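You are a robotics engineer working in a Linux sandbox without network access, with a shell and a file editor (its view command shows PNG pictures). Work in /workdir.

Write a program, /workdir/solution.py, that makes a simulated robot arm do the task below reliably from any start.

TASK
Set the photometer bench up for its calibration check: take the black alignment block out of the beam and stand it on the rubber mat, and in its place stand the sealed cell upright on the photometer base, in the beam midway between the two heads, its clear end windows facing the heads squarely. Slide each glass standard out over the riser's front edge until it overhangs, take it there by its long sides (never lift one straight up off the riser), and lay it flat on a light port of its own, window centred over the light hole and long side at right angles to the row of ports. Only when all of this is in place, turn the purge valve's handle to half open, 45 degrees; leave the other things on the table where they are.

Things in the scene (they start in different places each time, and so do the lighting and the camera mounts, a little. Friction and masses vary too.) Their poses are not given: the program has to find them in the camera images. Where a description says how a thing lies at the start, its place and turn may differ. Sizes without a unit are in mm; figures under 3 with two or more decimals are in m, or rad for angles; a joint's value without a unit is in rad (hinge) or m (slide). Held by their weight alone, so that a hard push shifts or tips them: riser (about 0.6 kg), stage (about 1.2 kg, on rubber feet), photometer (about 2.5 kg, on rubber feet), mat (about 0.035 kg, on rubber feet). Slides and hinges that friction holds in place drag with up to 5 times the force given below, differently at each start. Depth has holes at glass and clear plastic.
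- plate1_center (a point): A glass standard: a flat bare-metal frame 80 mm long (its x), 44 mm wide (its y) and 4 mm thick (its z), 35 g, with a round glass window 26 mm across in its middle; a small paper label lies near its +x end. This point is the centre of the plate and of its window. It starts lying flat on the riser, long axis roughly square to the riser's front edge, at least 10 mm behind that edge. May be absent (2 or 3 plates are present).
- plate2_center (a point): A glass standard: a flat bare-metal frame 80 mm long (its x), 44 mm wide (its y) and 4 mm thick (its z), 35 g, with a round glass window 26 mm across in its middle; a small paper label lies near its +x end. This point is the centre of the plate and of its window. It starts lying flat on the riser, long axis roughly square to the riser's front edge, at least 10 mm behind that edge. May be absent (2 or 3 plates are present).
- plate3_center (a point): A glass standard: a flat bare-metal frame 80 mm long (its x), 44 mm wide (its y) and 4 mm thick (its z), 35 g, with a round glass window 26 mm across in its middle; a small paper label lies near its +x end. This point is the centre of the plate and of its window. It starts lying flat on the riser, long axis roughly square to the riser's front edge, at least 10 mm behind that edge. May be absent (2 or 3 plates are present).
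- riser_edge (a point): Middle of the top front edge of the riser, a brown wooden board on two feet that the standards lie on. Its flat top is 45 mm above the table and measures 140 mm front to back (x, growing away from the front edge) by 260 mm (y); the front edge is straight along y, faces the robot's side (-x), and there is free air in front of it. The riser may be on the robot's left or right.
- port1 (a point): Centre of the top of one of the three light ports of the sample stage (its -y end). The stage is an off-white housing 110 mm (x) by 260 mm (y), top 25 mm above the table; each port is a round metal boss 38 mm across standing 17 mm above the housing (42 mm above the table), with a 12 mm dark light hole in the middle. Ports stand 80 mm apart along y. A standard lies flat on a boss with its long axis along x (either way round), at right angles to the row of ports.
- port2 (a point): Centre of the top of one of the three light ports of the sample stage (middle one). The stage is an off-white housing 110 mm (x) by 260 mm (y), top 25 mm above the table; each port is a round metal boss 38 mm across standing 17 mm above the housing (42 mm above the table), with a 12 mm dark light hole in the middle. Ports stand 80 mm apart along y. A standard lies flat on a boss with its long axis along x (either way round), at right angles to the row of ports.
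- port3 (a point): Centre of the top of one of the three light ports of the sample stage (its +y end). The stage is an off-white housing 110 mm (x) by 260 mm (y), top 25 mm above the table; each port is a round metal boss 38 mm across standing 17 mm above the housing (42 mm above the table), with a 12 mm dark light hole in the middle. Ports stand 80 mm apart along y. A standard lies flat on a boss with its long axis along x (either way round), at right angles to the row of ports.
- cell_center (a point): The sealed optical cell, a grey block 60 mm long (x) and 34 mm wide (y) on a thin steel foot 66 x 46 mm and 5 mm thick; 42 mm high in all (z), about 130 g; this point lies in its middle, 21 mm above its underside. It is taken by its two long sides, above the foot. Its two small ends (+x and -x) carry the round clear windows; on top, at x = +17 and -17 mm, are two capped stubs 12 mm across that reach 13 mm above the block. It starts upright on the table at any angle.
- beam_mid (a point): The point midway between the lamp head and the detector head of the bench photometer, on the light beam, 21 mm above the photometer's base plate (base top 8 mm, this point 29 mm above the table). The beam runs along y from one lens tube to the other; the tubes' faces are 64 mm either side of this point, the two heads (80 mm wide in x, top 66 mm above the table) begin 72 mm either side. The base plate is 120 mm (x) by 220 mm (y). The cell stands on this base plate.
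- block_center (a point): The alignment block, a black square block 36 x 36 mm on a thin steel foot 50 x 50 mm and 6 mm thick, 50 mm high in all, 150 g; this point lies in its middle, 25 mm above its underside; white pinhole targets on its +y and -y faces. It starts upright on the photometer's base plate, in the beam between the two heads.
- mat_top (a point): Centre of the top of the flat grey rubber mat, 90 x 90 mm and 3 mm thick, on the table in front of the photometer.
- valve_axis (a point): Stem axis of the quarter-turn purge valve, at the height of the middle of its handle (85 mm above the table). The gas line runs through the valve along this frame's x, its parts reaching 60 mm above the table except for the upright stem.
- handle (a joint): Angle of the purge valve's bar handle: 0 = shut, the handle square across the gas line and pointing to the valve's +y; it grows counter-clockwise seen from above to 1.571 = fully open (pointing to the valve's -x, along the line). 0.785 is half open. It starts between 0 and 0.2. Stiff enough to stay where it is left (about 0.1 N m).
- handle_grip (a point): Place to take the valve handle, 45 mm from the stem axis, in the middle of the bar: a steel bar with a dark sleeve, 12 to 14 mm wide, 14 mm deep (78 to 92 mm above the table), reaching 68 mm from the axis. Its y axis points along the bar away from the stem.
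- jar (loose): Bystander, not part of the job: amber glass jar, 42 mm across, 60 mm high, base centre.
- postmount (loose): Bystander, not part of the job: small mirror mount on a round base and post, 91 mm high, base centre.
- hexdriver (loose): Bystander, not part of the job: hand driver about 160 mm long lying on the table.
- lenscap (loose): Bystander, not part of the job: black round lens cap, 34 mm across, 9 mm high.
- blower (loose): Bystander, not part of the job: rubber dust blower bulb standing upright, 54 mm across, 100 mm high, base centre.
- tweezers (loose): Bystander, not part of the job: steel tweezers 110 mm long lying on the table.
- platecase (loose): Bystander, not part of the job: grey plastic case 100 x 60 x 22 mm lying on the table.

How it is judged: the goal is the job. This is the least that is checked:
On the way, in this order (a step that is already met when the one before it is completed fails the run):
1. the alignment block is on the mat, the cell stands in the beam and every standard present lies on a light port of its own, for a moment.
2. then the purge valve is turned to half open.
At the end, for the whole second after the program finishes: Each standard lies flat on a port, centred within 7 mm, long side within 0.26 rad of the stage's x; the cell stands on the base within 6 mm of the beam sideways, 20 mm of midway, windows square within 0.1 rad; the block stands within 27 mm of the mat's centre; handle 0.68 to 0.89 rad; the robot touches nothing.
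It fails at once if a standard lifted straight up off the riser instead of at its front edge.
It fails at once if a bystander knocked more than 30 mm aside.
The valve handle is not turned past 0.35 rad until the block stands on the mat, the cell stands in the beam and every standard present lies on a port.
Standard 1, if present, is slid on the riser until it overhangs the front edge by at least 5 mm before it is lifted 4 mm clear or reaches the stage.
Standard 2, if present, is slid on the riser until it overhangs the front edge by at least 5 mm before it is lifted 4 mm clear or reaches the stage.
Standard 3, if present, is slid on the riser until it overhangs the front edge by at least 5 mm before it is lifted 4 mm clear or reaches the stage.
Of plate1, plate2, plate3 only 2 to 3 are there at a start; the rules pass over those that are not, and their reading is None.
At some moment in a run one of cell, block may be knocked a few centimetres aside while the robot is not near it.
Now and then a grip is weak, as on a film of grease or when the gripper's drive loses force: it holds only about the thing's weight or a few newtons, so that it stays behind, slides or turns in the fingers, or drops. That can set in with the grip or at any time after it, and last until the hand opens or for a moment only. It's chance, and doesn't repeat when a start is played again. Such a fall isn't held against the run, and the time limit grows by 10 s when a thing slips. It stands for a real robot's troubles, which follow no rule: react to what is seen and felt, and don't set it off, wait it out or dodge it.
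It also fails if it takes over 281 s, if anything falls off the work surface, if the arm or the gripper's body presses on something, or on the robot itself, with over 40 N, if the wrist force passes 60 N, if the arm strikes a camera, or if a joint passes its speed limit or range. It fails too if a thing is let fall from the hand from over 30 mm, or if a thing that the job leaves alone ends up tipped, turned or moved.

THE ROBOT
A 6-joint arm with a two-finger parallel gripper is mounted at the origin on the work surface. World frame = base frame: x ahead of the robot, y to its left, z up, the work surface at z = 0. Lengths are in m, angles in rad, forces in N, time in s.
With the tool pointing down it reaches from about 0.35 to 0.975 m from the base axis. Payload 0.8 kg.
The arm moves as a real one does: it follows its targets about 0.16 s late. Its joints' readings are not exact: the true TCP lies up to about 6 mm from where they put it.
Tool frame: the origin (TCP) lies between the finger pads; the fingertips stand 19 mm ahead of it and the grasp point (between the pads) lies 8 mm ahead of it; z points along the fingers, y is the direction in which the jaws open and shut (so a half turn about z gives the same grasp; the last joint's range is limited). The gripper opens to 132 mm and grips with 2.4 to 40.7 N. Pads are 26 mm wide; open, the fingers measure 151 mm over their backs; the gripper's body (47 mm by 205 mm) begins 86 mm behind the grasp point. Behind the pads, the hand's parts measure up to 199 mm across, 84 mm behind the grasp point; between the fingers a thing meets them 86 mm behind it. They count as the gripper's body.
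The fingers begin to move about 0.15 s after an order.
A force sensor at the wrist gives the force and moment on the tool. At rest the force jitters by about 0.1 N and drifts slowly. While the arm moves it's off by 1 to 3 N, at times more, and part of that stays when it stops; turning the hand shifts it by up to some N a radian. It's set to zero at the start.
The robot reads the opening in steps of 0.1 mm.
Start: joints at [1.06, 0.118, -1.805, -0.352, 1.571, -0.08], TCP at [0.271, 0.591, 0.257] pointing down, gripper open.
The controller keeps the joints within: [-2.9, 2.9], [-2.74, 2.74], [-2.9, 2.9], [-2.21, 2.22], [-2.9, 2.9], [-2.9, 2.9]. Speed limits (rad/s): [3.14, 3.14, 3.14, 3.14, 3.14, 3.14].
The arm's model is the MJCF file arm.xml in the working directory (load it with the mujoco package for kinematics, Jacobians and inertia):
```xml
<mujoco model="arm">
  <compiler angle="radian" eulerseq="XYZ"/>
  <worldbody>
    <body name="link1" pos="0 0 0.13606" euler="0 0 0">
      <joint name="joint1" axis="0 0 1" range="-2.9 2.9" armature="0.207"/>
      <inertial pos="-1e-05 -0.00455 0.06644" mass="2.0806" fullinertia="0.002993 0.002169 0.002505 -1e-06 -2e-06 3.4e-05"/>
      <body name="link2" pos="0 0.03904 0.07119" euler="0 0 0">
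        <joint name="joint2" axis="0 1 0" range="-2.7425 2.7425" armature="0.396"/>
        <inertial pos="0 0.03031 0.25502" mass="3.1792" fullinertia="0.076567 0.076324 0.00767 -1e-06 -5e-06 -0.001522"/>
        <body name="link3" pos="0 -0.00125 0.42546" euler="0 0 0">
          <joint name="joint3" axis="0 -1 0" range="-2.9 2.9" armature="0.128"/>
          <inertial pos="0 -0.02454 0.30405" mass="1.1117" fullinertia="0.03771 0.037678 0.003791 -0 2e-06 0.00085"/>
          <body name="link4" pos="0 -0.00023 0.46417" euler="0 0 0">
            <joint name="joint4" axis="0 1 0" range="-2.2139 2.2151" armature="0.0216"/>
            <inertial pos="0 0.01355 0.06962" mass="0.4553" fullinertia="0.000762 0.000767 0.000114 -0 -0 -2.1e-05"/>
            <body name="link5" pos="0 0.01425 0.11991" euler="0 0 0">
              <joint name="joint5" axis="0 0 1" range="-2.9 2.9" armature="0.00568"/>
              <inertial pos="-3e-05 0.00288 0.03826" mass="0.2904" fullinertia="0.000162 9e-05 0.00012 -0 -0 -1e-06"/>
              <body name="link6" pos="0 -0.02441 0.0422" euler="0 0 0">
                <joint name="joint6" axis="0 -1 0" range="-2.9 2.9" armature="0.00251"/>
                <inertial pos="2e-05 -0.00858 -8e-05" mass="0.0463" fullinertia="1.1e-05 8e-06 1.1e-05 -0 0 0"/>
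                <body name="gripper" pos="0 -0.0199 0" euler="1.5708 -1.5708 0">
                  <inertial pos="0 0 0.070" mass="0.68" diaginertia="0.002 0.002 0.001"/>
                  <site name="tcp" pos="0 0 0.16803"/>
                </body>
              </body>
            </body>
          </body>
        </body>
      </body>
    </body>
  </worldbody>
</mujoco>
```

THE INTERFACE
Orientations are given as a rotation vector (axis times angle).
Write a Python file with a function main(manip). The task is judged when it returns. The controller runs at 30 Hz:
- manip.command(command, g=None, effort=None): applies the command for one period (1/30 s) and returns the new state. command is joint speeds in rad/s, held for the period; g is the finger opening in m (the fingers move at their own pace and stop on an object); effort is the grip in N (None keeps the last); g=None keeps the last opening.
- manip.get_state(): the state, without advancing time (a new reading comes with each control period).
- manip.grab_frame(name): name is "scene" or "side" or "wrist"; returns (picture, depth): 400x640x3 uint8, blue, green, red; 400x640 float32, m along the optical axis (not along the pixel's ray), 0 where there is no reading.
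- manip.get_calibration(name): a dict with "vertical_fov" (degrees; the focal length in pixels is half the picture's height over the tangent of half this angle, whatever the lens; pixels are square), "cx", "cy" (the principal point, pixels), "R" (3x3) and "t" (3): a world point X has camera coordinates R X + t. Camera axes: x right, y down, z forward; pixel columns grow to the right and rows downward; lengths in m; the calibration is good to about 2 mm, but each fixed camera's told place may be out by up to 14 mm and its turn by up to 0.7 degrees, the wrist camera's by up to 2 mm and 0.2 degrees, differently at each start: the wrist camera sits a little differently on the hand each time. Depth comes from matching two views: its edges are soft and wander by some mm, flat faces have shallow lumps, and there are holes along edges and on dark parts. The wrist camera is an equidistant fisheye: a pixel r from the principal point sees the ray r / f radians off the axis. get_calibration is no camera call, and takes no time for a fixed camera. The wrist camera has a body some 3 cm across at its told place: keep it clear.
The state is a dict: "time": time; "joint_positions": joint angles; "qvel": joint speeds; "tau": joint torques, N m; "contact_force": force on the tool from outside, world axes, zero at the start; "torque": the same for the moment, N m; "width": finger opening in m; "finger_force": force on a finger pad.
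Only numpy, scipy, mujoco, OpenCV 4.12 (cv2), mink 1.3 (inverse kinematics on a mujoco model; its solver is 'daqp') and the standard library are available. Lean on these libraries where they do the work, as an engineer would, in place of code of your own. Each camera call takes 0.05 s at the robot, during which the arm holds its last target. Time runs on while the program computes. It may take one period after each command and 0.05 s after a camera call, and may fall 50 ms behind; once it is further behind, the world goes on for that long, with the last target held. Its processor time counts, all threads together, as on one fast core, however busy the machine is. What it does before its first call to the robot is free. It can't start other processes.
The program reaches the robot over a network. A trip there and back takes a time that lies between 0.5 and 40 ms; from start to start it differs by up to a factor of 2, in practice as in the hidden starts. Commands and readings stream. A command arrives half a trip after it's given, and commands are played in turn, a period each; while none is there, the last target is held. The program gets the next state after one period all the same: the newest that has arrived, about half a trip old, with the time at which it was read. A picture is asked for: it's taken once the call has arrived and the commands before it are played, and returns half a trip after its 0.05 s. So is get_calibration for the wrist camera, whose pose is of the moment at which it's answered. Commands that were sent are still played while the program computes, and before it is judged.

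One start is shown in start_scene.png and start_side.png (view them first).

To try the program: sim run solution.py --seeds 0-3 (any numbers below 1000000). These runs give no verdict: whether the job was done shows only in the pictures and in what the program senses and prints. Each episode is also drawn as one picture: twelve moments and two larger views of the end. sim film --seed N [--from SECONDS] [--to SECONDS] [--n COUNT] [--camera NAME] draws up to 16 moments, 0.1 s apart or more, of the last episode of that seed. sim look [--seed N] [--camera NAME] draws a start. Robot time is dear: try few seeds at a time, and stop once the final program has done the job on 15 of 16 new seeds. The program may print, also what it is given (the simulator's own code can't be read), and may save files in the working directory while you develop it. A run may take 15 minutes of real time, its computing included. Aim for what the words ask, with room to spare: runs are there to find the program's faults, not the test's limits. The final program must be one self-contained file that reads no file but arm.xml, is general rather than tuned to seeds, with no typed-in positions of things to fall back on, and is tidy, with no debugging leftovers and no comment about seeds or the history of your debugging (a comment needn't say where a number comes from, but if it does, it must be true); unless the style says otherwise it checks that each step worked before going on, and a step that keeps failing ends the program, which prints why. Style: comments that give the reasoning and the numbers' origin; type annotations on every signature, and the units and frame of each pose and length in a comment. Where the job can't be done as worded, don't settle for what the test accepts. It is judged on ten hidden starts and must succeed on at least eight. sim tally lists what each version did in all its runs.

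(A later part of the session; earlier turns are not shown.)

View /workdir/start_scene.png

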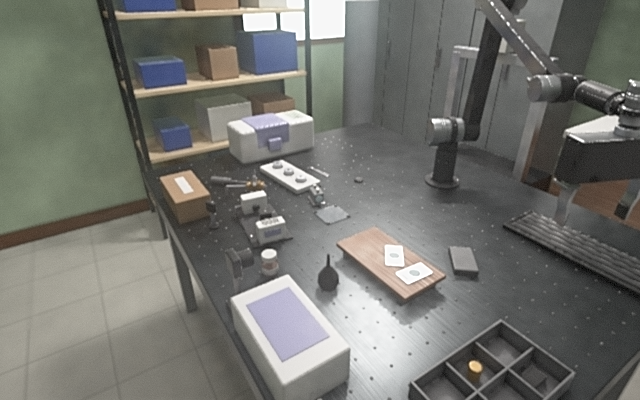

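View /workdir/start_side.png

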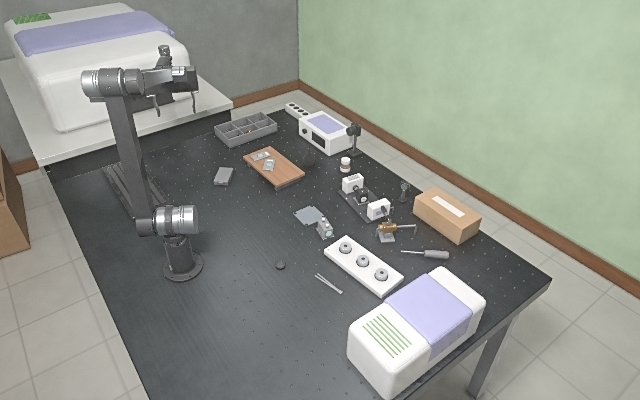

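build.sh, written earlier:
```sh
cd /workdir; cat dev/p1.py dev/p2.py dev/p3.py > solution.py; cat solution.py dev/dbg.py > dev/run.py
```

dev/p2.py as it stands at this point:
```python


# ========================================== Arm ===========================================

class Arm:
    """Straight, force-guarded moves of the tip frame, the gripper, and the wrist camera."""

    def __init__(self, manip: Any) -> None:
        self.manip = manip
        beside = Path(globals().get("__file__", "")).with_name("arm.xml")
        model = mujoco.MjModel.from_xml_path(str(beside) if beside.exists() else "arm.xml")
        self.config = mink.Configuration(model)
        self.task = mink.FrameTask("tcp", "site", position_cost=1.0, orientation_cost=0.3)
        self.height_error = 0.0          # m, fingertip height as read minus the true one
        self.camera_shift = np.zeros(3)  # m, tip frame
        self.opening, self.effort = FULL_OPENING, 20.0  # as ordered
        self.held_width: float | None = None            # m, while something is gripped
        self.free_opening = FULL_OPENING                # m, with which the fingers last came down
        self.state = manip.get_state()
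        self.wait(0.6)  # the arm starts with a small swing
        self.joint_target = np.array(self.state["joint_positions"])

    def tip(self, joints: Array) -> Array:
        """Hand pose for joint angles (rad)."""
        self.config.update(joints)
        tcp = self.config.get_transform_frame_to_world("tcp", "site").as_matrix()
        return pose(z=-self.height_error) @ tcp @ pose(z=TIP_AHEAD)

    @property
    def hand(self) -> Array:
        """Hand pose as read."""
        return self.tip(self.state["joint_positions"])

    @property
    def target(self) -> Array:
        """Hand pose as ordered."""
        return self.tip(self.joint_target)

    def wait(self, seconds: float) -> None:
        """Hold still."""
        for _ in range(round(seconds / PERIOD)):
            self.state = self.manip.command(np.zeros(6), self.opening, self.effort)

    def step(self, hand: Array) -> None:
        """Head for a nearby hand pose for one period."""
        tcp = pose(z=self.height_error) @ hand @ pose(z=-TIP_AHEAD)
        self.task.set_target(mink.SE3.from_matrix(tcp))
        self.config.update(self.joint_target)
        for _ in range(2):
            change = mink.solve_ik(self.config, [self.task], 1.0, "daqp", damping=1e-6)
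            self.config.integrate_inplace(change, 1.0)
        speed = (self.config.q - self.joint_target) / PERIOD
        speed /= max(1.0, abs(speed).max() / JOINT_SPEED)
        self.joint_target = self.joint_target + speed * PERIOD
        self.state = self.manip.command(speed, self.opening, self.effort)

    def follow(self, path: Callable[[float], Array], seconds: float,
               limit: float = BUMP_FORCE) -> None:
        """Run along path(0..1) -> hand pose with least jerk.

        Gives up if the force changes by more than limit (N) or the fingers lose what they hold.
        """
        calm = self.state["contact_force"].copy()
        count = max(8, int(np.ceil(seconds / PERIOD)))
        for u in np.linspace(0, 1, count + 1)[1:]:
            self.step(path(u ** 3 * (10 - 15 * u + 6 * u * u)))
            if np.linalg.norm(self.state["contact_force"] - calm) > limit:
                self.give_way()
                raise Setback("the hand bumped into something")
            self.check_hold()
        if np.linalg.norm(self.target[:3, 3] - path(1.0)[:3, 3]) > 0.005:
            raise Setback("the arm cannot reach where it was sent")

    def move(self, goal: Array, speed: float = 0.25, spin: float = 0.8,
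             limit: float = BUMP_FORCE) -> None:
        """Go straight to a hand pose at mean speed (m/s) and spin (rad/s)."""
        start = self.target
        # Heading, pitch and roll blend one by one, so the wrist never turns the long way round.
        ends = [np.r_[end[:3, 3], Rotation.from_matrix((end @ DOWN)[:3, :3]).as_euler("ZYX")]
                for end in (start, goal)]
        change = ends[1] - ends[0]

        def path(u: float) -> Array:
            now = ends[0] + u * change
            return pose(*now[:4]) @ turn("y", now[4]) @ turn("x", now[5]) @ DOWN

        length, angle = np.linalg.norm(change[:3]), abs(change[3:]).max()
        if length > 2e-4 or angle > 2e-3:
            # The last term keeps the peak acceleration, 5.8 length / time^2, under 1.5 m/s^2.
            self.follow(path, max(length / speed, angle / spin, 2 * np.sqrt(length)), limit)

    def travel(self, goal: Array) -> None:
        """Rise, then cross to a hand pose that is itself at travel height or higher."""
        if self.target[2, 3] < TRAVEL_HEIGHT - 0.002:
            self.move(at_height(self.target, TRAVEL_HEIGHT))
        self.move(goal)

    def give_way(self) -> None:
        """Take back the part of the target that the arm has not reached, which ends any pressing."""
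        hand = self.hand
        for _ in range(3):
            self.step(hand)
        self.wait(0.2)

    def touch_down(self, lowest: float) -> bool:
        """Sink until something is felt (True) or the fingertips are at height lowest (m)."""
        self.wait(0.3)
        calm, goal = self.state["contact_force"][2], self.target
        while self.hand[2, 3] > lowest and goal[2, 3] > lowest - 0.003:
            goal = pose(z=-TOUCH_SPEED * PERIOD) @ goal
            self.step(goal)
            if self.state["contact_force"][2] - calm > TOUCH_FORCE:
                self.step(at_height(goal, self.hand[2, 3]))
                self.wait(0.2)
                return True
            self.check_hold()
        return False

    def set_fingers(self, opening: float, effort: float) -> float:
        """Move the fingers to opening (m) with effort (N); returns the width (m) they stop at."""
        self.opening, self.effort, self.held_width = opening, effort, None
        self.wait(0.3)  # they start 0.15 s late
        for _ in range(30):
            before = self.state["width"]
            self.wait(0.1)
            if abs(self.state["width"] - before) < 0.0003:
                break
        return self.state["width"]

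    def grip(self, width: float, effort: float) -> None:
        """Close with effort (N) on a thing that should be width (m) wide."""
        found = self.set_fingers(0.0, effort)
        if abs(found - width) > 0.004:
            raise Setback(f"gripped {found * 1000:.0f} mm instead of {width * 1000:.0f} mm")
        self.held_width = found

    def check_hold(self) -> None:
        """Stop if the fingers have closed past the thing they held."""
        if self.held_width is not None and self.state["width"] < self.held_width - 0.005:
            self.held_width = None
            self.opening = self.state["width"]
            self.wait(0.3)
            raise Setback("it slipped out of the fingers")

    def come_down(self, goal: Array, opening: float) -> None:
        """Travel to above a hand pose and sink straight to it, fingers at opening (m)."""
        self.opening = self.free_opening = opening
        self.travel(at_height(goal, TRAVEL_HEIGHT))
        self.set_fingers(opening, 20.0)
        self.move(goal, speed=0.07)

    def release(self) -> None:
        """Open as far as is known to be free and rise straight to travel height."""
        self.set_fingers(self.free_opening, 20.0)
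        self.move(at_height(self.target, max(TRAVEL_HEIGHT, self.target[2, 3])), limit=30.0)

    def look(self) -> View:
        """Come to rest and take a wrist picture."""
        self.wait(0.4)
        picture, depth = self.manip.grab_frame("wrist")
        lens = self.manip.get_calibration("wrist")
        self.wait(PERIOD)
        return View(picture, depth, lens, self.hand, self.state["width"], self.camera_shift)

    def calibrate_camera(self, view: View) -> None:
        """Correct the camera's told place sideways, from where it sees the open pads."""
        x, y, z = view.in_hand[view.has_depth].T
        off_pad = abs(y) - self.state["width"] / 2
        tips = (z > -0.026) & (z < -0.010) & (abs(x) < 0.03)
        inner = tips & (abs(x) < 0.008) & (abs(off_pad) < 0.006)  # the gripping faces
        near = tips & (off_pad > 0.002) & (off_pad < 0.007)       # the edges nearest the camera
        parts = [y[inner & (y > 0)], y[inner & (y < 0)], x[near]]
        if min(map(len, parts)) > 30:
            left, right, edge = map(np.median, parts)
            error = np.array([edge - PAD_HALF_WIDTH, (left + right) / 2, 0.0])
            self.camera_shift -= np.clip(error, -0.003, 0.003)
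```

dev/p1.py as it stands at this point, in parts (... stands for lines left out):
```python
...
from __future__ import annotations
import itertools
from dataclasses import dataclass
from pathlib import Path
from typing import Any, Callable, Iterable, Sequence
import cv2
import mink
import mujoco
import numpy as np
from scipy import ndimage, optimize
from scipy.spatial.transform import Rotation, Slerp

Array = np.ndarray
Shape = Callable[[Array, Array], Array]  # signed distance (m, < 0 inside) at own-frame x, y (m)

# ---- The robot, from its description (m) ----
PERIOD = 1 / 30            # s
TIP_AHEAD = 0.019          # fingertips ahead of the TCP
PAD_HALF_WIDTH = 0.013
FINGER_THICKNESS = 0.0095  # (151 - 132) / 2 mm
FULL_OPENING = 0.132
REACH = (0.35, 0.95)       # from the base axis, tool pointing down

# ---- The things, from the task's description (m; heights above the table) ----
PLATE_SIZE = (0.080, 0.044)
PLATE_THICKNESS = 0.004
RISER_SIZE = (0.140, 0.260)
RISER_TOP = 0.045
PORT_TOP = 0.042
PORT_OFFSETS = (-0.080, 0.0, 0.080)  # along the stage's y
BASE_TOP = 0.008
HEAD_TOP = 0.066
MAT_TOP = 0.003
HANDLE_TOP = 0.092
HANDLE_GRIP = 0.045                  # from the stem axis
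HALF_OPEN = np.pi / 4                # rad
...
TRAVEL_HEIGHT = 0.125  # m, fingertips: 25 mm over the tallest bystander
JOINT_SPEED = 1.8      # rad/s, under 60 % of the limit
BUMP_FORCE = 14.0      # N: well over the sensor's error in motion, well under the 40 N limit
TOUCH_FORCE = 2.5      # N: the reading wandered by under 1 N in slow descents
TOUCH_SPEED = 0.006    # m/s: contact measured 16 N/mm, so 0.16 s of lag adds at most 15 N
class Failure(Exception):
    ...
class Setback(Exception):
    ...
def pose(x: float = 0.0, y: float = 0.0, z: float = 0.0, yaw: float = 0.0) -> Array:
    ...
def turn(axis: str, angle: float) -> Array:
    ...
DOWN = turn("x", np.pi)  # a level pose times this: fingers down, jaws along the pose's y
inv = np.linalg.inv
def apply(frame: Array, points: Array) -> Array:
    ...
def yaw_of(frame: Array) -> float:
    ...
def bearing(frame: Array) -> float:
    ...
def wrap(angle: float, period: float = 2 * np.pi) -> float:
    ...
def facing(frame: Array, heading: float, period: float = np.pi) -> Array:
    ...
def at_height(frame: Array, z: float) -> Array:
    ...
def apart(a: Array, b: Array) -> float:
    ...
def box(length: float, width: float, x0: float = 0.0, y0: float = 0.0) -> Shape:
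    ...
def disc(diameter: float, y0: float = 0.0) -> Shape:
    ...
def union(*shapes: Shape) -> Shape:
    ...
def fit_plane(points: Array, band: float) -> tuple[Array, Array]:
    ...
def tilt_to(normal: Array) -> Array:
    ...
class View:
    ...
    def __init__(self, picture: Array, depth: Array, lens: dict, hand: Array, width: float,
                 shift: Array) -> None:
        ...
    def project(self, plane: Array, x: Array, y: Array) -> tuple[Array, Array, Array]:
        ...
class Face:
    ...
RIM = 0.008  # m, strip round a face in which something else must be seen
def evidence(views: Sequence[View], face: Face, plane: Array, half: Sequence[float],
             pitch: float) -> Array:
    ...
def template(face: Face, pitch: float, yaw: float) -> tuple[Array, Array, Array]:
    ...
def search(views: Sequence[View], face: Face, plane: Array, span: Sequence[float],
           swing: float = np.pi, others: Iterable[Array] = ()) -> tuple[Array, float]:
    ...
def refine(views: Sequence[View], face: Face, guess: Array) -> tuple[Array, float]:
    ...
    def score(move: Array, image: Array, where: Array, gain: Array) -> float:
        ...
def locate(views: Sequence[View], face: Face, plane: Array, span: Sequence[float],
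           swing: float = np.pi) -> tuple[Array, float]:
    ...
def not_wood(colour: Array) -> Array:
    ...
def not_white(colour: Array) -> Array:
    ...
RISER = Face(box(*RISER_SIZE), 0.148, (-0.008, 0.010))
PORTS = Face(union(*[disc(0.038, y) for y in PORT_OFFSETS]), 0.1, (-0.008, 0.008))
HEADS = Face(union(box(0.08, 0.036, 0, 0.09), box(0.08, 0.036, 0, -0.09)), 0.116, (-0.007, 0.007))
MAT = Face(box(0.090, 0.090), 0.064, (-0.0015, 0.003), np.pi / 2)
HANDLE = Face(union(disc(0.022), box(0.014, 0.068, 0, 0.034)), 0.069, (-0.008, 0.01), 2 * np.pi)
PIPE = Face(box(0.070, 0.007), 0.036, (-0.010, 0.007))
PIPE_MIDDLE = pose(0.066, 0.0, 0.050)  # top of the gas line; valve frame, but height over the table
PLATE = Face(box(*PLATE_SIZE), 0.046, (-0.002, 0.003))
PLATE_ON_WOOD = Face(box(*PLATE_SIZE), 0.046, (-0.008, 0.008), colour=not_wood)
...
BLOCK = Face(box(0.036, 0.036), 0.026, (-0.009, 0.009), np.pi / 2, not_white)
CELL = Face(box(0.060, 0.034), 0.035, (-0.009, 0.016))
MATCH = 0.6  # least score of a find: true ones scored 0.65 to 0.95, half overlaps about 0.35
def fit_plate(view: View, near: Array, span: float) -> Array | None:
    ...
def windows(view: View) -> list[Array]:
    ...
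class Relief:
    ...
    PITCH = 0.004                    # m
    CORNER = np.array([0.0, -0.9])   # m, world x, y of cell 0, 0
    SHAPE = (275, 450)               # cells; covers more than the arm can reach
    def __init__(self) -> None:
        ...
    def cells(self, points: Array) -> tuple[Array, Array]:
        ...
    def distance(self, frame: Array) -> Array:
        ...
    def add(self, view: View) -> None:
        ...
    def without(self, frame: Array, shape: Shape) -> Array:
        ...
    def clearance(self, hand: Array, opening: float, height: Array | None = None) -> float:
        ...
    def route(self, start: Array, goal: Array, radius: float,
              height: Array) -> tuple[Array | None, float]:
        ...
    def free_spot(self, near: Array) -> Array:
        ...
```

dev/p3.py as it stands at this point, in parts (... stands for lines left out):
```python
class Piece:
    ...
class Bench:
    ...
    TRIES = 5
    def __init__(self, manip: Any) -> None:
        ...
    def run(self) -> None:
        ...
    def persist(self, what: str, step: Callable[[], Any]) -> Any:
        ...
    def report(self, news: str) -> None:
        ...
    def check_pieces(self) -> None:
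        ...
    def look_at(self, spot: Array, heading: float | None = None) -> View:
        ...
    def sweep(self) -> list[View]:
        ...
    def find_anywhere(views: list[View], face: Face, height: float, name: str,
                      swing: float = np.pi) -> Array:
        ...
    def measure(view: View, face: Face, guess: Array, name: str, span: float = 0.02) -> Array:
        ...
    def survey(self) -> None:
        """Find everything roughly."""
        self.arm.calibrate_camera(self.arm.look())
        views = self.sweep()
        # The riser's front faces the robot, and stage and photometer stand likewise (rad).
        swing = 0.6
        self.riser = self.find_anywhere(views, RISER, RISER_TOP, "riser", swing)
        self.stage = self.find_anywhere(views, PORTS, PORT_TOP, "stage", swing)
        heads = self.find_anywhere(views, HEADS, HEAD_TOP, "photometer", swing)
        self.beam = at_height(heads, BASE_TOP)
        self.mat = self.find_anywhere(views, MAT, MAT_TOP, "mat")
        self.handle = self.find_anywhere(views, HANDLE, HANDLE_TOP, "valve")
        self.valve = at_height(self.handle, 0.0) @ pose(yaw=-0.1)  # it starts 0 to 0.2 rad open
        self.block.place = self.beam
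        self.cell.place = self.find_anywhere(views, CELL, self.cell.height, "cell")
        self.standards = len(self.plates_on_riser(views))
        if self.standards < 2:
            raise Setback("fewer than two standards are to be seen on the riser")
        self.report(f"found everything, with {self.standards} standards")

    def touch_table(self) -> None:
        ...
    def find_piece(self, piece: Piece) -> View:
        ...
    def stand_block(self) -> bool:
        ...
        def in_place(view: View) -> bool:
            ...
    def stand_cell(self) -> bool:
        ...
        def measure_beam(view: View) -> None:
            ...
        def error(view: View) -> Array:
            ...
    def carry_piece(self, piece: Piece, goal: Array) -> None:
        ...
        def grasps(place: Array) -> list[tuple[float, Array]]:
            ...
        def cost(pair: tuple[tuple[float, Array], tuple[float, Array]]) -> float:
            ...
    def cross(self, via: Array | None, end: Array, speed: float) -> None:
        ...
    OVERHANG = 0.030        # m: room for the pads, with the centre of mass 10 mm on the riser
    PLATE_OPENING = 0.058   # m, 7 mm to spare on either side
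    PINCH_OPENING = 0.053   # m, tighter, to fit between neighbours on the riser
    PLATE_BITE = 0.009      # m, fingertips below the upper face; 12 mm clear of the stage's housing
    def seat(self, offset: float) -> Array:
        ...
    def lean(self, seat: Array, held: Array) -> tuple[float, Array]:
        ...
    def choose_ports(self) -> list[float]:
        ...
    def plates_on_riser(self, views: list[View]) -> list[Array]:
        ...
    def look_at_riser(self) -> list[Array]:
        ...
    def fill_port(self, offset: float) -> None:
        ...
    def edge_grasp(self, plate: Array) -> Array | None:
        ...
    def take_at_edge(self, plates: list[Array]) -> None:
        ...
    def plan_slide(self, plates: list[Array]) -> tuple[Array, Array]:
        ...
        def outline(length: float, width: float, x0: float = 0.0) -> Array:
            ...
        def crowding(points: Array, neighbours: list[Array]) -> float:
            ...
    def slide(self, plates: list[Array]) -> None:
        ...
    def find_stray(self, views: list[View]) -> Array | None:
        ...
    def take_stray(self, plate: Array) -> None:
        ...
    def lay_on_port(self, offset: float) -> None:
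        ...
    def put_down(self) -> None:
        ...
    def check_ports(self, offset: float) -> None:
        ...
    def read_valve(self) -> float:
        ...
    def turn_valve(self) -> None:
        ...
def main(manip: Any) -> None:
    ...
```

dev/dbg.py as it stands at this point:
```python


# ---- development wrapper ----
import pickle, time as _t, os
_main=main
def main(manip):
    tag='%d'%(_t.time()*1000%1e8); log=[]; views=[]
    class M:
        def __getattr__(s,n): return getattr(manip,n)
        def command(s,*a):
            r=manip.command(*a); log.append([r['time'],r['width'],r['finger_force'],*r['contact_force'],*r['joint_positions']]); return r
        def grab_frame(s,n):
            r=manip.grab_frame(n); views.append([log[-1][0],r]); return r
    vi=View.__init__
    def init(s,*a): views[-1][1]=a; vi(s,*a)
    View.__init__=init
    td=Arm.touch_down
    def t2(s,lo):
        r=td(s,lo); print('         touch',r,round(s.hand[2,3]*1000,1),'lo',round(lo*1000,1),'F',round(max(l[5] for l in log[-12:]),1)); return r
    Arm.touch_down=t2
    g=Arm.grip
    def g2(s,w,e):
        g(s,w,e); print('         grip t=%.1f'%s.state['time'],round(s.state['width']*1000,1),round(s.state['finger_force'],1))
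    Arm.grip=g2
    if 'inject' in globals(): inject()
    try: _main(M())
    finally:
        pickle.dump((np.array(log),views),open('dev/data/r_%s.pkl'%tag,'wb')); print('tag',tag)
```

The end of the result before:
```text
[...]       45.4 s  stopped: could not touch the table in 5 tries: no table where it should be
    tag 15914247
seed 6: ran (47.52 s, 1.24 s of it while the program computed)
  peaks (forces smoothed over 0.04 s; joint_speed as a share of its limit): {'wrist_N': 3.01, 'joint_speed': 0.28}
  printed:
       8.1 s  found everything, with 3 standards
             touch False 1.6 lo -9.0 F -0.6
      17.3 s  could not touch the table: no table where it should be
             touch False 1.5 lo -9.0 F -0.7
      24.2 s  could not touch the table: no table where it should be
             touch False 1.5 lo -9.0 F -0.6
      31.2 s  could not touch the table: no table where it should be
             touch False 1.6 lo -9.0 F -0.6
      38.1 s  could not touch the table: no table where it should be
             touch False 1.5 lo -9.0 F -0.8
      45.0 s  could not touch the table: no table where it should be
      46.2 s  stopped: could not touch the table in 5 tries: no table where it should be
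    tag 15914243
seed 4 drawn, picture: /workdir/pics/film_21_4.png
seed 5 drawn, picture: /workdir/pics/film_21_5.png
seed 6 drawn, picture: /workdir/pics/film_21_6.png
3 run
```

```bash
cd /workdir; python3 -c "
import pickle,numpy as np
np.set_printoptions(suppress=True,precision=4,linewidth=150)
l,v=pickle.load(open('dev/data/r_15914246.pkl','rb')); print(l[:36:2,[0,6,7,8,9,10,11]])
fr,log=pickle.load(open('dev/data/old.pkl','rb'))
for q,s in log[:20:2]: print(s['time'],s['joint_positions']-q)
"
```

```text
[[ 0.0333  1.0601  0.1245 -1.8146 -0.3409  1.5708 -0.0801]
 [ 0.1     1.0601  0.126  -1.8193 -0.3356  1.5706 -0.0801]
 [ 0.1667  1.0601  0.1262 -1.82   -0.3349  1.5704 -0.0801]
 [ 0.2333  1.0601  0.1245 -1.8149 -0.3406  1.5704 -0.0801]
 [ 0.3     1.06    0.1258 -1.8189 -0.336   1.5706 -0.0801]
 [ 0.3667  1.0601  0.1262 -1.8202 -0.3347  1.5707 -0.0801]
 [ 0.4333  1.0601  0.1247 -1.8152 -0.3402  1.5706 -0.0801]
 [ 0.5     1.0601  0.1257 -1.8185 -0.3365  1.5705 -0.0801]
 [ 0.5667  1.0601  0.1262 -1.8203 -0.3346  1.5705 -0.0801]
 [ 0.6333  1.0601  0.1248 -1.8155 -0.3399  1.5705 -0.0801]
 [ 0.7     1.06    0.1256 -1.8181 -0.3369  1.5706 -0.0801]
 [ 0.7667  1.0601  0.1262 -1.8203 -0.3345  1.5706 -0.0801]
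 [ 0.8333  1.0601  0.1248 -1.8158 -0.3396  1.5705 -0.0801]
 [ 0.9     1.0601  0.1255 -1.8178 -0.3373  1.5706 -0.0801]
 [ 0.9667  1.0601  0.1262 -1.8203 -0.3346  1.5705 -0.0801]
 [ 1.0833  1.0601  0.125  -1.8165 -0.3388  1.5706 -0.0801]
 [ 1.15    1.0601  0.1262 -1.8203 -0.3345  1.5706 -0.0801]
 [ 1.2167  1.0601  0.1254 -1.8174 -0.3378  1.5705 -0.0801]]
0.0333 [ 0.      0.0064 -0.0096  0.0111 -0.0002 -0.0001]
0.1 [ 0.0001  0.008  -0.0143  0.0164 -0.0004 -0.0001]
0.1667 [ 0.0001  0.0082 -0.015   0.0171 -0.0006 -0.0001]
0.2333 [ 0.0001  0.0066 -0.0099  0.0114 -0.0005 -0.0001]
0.3 [ 0.0001  0.0078 -0.0139  0.016  -0.0004 -0.0001]
0.3667 [ 0.      0.0082 -0.0152  0.0173 -0.0003 -0.0001]
0.4333 [ 0.0001  0.0067 -0.0101  0.0117 -0.0004 -0.0001]
0.5 [ 0.0001  0.0077 -0.0135  0.0155 -0.0005 -0.0001]
0.6667 [ 0.0009  0.0073 -0.0103  0.0123 -0.0005 -0.0001]
0.7333 [ 0.0059  0.0121 -0.0123  0.0168 -0.0005  0.0001]
```

```bash
cd /workdir; python3 -c "
import pickle,numpy as np,glob
np.set_printoptions(suppress=True,precision=4,linewidth=150)
fr,log=pickle.load(open(sorted(glob.glob('dev/data/c_*'))[0],'rb'))
for q,s in log[12:70:2]+log[100:116]: print(s['time'],s['joint_positions']-q,s['tau'][1:4],s['contact_force'])
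"
```

```text
0.4333 [ 0.0001  0.0067 -0.0102  0.0117 -0.0005 -0.0001] [-12.0667  10.5346  -1.7705] [ 0.0083 -0.5636  0.3846]
0.5 [ 0.0001  0.0077 -0.0135  0.0155 -0.0005 -0.0001] [-12.1012  10.4161  -1.7778] [-0.7179 -0.3682 -0.8597]
0.5667 [ 0.0019  0.0088 -0.0148  0.0173 -0.0005 -0.0001] [-12.116   10.4095  -1.7099] [-0.302  -1.1332 -2.4346]
0.6333 [ 0.0135  0.0112 -0.007   0.0111 -0.0005  0.0002] [-14.5034  10.9824  -2.0561] [-0.2752  0.0172 -0.2502]
0.7 [ 0.041   0.0209 -0.0025  0.0105  0.0002  0.0007] [-19.9955  10.8831  -2.6513] [-1.15   -0.3441 -1.3994]
0.7667 [ 0.0814  0.0343  0.0071  0.0102  0.0204 -0.002 ] [-23.6319   9.8178  -3.3676] [-3.8173  0.3864 -3.3968]
0.8333 [ 0.1214  0.0456  0.0263 -0.0003  0.0062 -0.0021] [-18.5286   6.5281  -2.2501] [-0.7872  0.0572 -0.0026]
0.9 [ 0.1628  0.0578  0.0415 -0.0063  0.0075 -0.0016] [-18.0543   6.0884  -0.9709] [-1.382   1.1736 -1.2908]
0.9667 [ 0.2032  0.071   0.0503 -0.0077  0.0127 -0.0009] [-19.8673   7.5486  -1.2383] [-2.1559  0.308  -1.0185]
1.0333 [ 0.2344  0.0823  0.0586 -0.0098  0.0094  0.0001] [-19.6285   7.5197  -1.3094] [-2.2705 -2.1639 -0.9348]
1.1 [ 0.2567  0.0897  0.0659 -0.0125  0.0072  0.0005] [-18.0845   6.9624  -1.0735] [ 0.5712  1.8008 -1.5136]
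1.1667 [ 0.2673  0.0933  0.0697 -0.0136  0.0049  0.0008] [-17.2462   6.8419  -1.0669] [ 2.226   0.9941 -2.3297]
1.2333 [ 0.264   0.0929  0.0697 -0.0134  0.0046  0.0009] [-16.2923   6.9965  -1.1099] [ 2.0237  1.9408 -2.436 ]
1.3 [ 0.2435  0.0883  0.0664 -0.0126  0.0042  0.0006] [-15.1789   7.0408  -1.0798] [ 0.3746 -1.4332 -1.3424]
1.3667 [ 0.214   0.0802  0.0603 -0.0114 -0.0295  0.0082] [-14.5757   6.9869  -0.9967] [ 1.123  -7.6927 -2.4715]
1.4333 [ 0.1815  0.0684  0.0508 -0.0083  0.0015  0.0101] [-13.3853   7.3727  -1.154 ] [ 2.8266 -2.8509 -1.6059]
1.5 [ 0.1408  0.0545  0.0397 -0.0052 -0.0098  0.0103] [-12.0421   7.6351  -1.1567] [ 0.8952  0.0578 -0.0327]
1.5667 [ 0.0964  0.0401  0.0285 -0.0024 -0.0133  0.01  ] [-11.2503   7.6276  -1.2424] [ 0.4958 -6.5335 -0.3329]
1.6333 [ 0.0581  0.0264  0.0174  0.0009 -0.0099  0.0085] [-10.2525   7.9245  -1.2478] [-2.0228 -1.81   -1.1885]
1.7 [ 0.0254  0.0159  0.0089  0.0029 -0.0151  0.0079] [-10.656    7.8676  -1.2083] [ 0.0686 -3.6811 -0.9686]
1.7667 [ 0.0083  0.0096  0.0039  0.0038 -0.0091  0.0063] [-10.8607   7.8664  -1.2505] [ 0.0966 -3.2377 -0.4449]
1.8333 [ 0.0003  0.0061  0.0016  0.0038 -0.0077  0.0048] [-11.0118   7.8103  -1.521 ] [-0.688  -2.6011 -0.9236]
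1.9 [-0.0014  0.004   0.0009  0.0036 -0.0026  0.0036] [-10.7915   7.682   -1.9006] [ 0.0148 -0.8705 -1.2824]
1.9667 [-0.0015  0.0026  0.0006  0.0036 -0.0009  0.0027] [-10.7292   7.7395  -2.1331] [ 0.0793 -0.8886 -1.3891]
2.0333 [-0.0015  0.0017  0.0005  0.0037 -0.0009  0.0021] [-10.7038   7.8196  -2.4906] [ 0.0586 -1.2902 -1.1246]
2.1 [-0.0015  0.0011  0.0004  0.0033 -0.0006  0.0017] [-10.8213   7.836   -2.634 ] [-0.4443 -1.077  -1.0526]
2.1667 [-0.0015  0.0007  0.0004  0.0025 -0.0006  0.0013] [-10.7359   7.7706  -2.6056] [-0.3249 -1.0471 -1.5269]
2.2833 [-0.0015  0.0002  0.0004  0.0017 -0.0004  0.0009] [-10.7797   7.8386  -2.6819] [-0.5339 -1.0346 -1.3027]
2.35 [-0.0015 -0.0003  0.001   0.0024 -0.0005  0.0007] [-10.7643   7.7341  -2.5731] [-0.4437 -1.13   -1.2608]
3.4167 [ 0.0003 -0.0033  0.0051  0.009  -0.0001  0.0001] [-3.4954  7.4742 -2.7423] [-0.6865 -1.1888 -0.8264]
3.45 [ 0.0003 -0.0023  0.0037  0.0064 -0.0001  0.0002] [-3.3826  7.5203 -2.6507] [-0.3292 -1.2189 -0.6102]
3.4833 [ 0.0003 -0.0016  0.0027  0.0045 -0.0001  0.0001] [-3.3878  7.3641 -2.7258] [-0.4961 -1.3553 -1.3231]
3.5167 [ 0.0003 -0.0011  0.002   0.003  -0.0001  0.    ] [-3.3197  7.2982 -2.6975] [-0.3857 -1.3866 -0.8879]
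3.55 [ 0.0003 -0.0007  0.0016  0.002  -0.0001  0.    ] [-3.2337  7.2796 -2.6555] [-0.4659 -1.2087 -0.9414]
3.5833 [ 0.0003 -0.0005  0.0014  0.0013 -0.0001  0.0001] [-3.1932  7.249  -2.6928] [-0.4962 -1.0833 -0.9931]
3.6167 [ 0.0003 -0.0004  0.0013  0.0008 -0.0001  0.0001] [-3.1418  7.1976 -2.6683] [-0.5888 -1.2395 -0.9065]
3.65 [ 0.0003 -0.0004  0.0011  0.0005 -0.0001  0.    ] [-3.1785  7.1702 -2.6406] [-0.4661 -1.2327 -0.8829]
3.6833 [ 0.0003 -0.0003  0.001   0.0004 -0.0001  0.    ] [-3.1173  7.1802 -2.632 ] [-0.5429 -1.2526 -0.8994]
3.7167 [ 0.0003 -0.0003  0.0009  0.0003 -0.0001  0.0001] [-3.0786  7.1641 -2.5749] [-0.4956 -1.3494 -1.0364]
3.75 [ 0.0003 -0.0002  0.0008  0.0002 -0.0001  0.0001] [-3.1487  7.182  -2.6537] [-0.7212 -1.3778 -0.9806]
3.7833 [ 0.0003 -0.0002  0.0008  0.0002 -0.0001  0.0001] [-3.1081  7.1539 -2.6388] [-0.6592 -1.3585 -1.1009]
3.8167 [ 0.0003 -0.0002  0.0007  0.0002 -0.0001  0.0001] [-3.1166  7.2286 -2.6276] [-0.5182 -1.3709 -1.1172]
3.85 [ 0.0003 -0.0001  0.0007  0.0002 -0.0001  0.0001] [-3.1478  7.1886 -2.6552] [-0.5618 -1.4526 -1.0079]
3.8833 [ 0.0003 -0.0001  0.0006  0.0002 -0.0001  0.0001] [-3.1955  7.1866 -2.6364] [-0.5791 -1.358  -0.9825]
3.9167 [ 0.0003 -0.0001  0.0006  0.0002 -0.0001  0.0001] [-3.1345  7.2191 -2.6218] [-0.6045 -1.5598 -1.0019]
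```

```bash
cd /workdir; python3 - <<'E'
s=open('dev/p2.py').read()
s=s.replace('''        self.state = manip.get_state()
        self.wait(0.6)  # the arm starts with a small swing
        self.joint_target = np.array(self.state["joint_positions"])
''','''        # The controller adds the speeds up from the start joints. The readings are no stand-in
        # for that sum: in the start pose the arm quivers some 13 mm below its target.
        self.joint_target = np.array(START_JOINTS)
        self.state = manip.get_state()
''')
open('dev/p2.py','w').write(s)
s=open('dev/p1.py').read()
s=s.replace('''TIP_AHEAD =''','''START_JOINTS = (1.06, 0.118, -1.805, -0.352, 1.571, -0.08)  # rad
TIP_AHEAD =''')
open('dev/p1.py','w').write(s)
s=open('dev/p3.py').read()
s=s.replace('''        self.arm.calibrate_camera(self.arm.look())
        views = self.sweep()
''','''        views = self.sweep()
        self.arm.calibrate_camera(views)
''')
open('dev/p3.py','w').write(s)
s=open('dev/p2.py').read()
s=s.replace("def calibrate_camera(self, view: View)","def calibrate_camera(self, views: Sequence[View])").replace("x, y, z = view.in_hand[view.has_depth].T","x, y, z = np.vstack([view.in_hand[view.has_depth & ~view.valid] for view in views]).T")
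open('dev/p2.py','w').write(s)
s=open('dev/dbg.py').read()
s=s.replace("*r['joint_positions']])","*r['joint_positions'],*a[0]])")
open('dev/dbg.py','w').write(s)
E
sh dev/build.sh; sim run dev/run.py --seeds 4-6
```

```text
seed 4: ran (143.39 s, 1.97 s of it while the program computed)
  peaks (forces smoothed over 0.04 s; joint_speed as a share of its limit): {'wrist_N': 14.55, 'joint_speed': 0.65}
  printed:
       7.1 s  found everything, with 3 standards
             touch True -3.5 lo -9.0 F 3.5
             grip t=20.0 35.9 25.0
             touch True 36.5 lo 28.0 F 0.2
      26.1 s  block on the mat, 1.5 mm off centre
             grip t=32.1 33.9 25.0
             touch True 32.3 lo 25.0 F 0.4
      40.6 s  cell in the beam, off by 2.2 mm across, 0.6 mm along, 0.013 rad
             touch True 45.0 lo 41.0 F 2.2
             grip t=50.8 43.9 5.7
             grip t=57.0 43.7 20.0
             touch True 37.6 lo 36.3 F 2.1
      67.6 s  standard 1 on its port, off by 1.1 mm, 0.047 rad
             touch True 44.9 lo 41.0 F 2.3
             grip t=75.4 43.9 6.0
             grip t=81.4 43.7 19.9
             touch True 37.8 lo 36.3 F 2.3
      92.1 s  standard 2 on its port, off by 1.6 mm, 0.028 rad
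             touch True 44.9 lo 41.0 F 1.6
             grip t=100.1 43.9 7.1
             grip t=106.3 43.7 19.9
             touch True 38.1 lo 36.4 F 2.5
     117.1 s  standard 3 on its port, off by 2.7 mm, 0.012 rad
             grip t=125.2 12.0 25.0
     130.3 s  could not turn the valve to half open: it stands at 0.73 rad
             grip t=134.7 12.0 25.0
     138.7 s  valve at 0.767 rad
     142.0 s  done
    tag 16117477
seed 5: stopped at 155.44 s: the program stopped with an error, or used up its computing time (155.44 s, 1.49 s of it while the program computed)
  peaks (forces smoothed over 0.04 s; joint_speed as a share of its limit): {'wrist_N': 6.56, 'joint_speed': 0.48}
  printed:
    Traceback (most recent call last):
      File "/workdir/dev/run.py", line 1231, in main
        pickle.dump((np.array(log),views),open('dev/data/r_%s.pkl'%tag,'wb')); print('tag',tag)
        ~~~~~~~~~~~^^^^^^^^^^^^^^^^^^^^^^^^^^^^^^^^^^^^^^^^^^^^^^^^^^^^^^^^^^
    OSError: [Errno 27] File too large
       7.1 s  found everything, with 3 standards
             touch True -3.3 lo -9.0 F 5.0
             grip t=20.8 35.9 24.9
             touch True 36.8 lo 28.0 F 0.6
      27.2 s  block on the mat, 0.8 mm off centre
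             grip t=33.4 33.9 24.9
             touch True 32.6 lo 25.0 F 1.4
      42.5 s  cell in the beam, off by 2.1 mm across, -2.4 mm along, -0.000 rad
             touch True 44.9 lo 41.0 F 2.3
             grip t=52.8 43.9 6.2
             grip t=58.8 43.8 19.9
             touch True 37.4 lo 36.5 F 2.8
      69.9 s  standard 1 on its port, off by 1.0 mm, 0.022 rad
             touch True 44.8 lo 41.0 F 2.0
             grip t=78.2 43.9 6.6
             grip t=84.4 43.7 19.9
             touch True 37.9 lo 36.8 F 1.8
      95.5 s  standard 2 on its port, off by 3.4 mm, -0.042 rad
     106.8 s  could not lay a standard on its port: a standard has gone missing
     118.7 s  could not lay a standard on its port: a standard has gone missing
     130.7 s  could not lay a standard on its port: a standard has gone missing
     142.7 s  could not lay a standard on its port: a standard has gone missing
     154.6 s  could not lay a standard on its port: a standard has gone missing
     155.4 s  stopped: could not lay a standard on its port in 5 tries: a standard has gone missing
seed 6: stopped at 157.90 s: the program stopped with an error, or used up its computing time (157.9 s, 1.78 s of it while the program computed)
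  peaks (forces smoothed over 0.04 s; joint_speed as a share of its limit): {'wrist_N': 5.65, 'joint_speed': 0.52}
  printed:
    Traceback (most recent call last):
      File "/workdir/dev/run.py", line 1231, in main
        pickle.dump((np.array(log),views),open('dev/data/r_%s.pkl'%tag,'wb')); print('tag',tag)
        ~~~~~~~~~~~^^^^^^^^^^^^^^^^^^^^^^^^^^^^^^^^^^^^^^^^^^^^^^^^^^^^^^^^^^
    OSError: [Errno 27] File too large
       7.1 s  found everything, with 3 standards
             touch True -3.6 lo -9.0 F 4.4
             grip t=21.5 35.9 25.0
             touch True 36.3 lo 28.0 F 0.5
      27.9 s  block on the mat, 0.8 mm off centre
             grip t=35.8 33.9 25.0
             touch True 32.4 lo 25.0 F 0.8
      43.8 s  cell in the beam, off by 2.5 mm across, 2.0 mm along, 0.004 rad
             touch True 45.2 lo 41.0 F 2.4
             grip t=55.3 43.9 5.8
             grip t=62.4 43.9 19.7
             touch True 38.7 lo 35.5 F 2.4
      73.3 s  standard 1 on its port, off by 1.4 mm, -0.026 rad
             touch True 45.1 lo 41.0 F 2.3
             grip t=81.5 43.9 6.0
             grip t=87.6 43.7 20.0
             touch True 37.6 lo 33.0 F 2.8
      97.6 s  standard 2 on its port, off by 0.7 mm, -0.039 rad
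     108.9 s  could not lay a standard on its port: a standard has gone missing
     120.9 s  could not lay a standard on its port: a standard has gone missing
     132.9 s  could not lay a standard on its port: a standard has gone missing
     145.0 s  could not lay a standard on its port: a standard has gone missing
     157.0 s  could not lay a standard on its port: a standard has gone missing
     157.9 s  stopped: could not lay a standard on its port in 5 tries: a standard has gone missing
seed 4 drawn, picture: /workdir/pics/film_24_4.png
seed 5 drawn, picture: /workdir/pics/film_24_5.png
seed 6 drawn, picture: /workdir/pics/film_24_6.png
3 run
```

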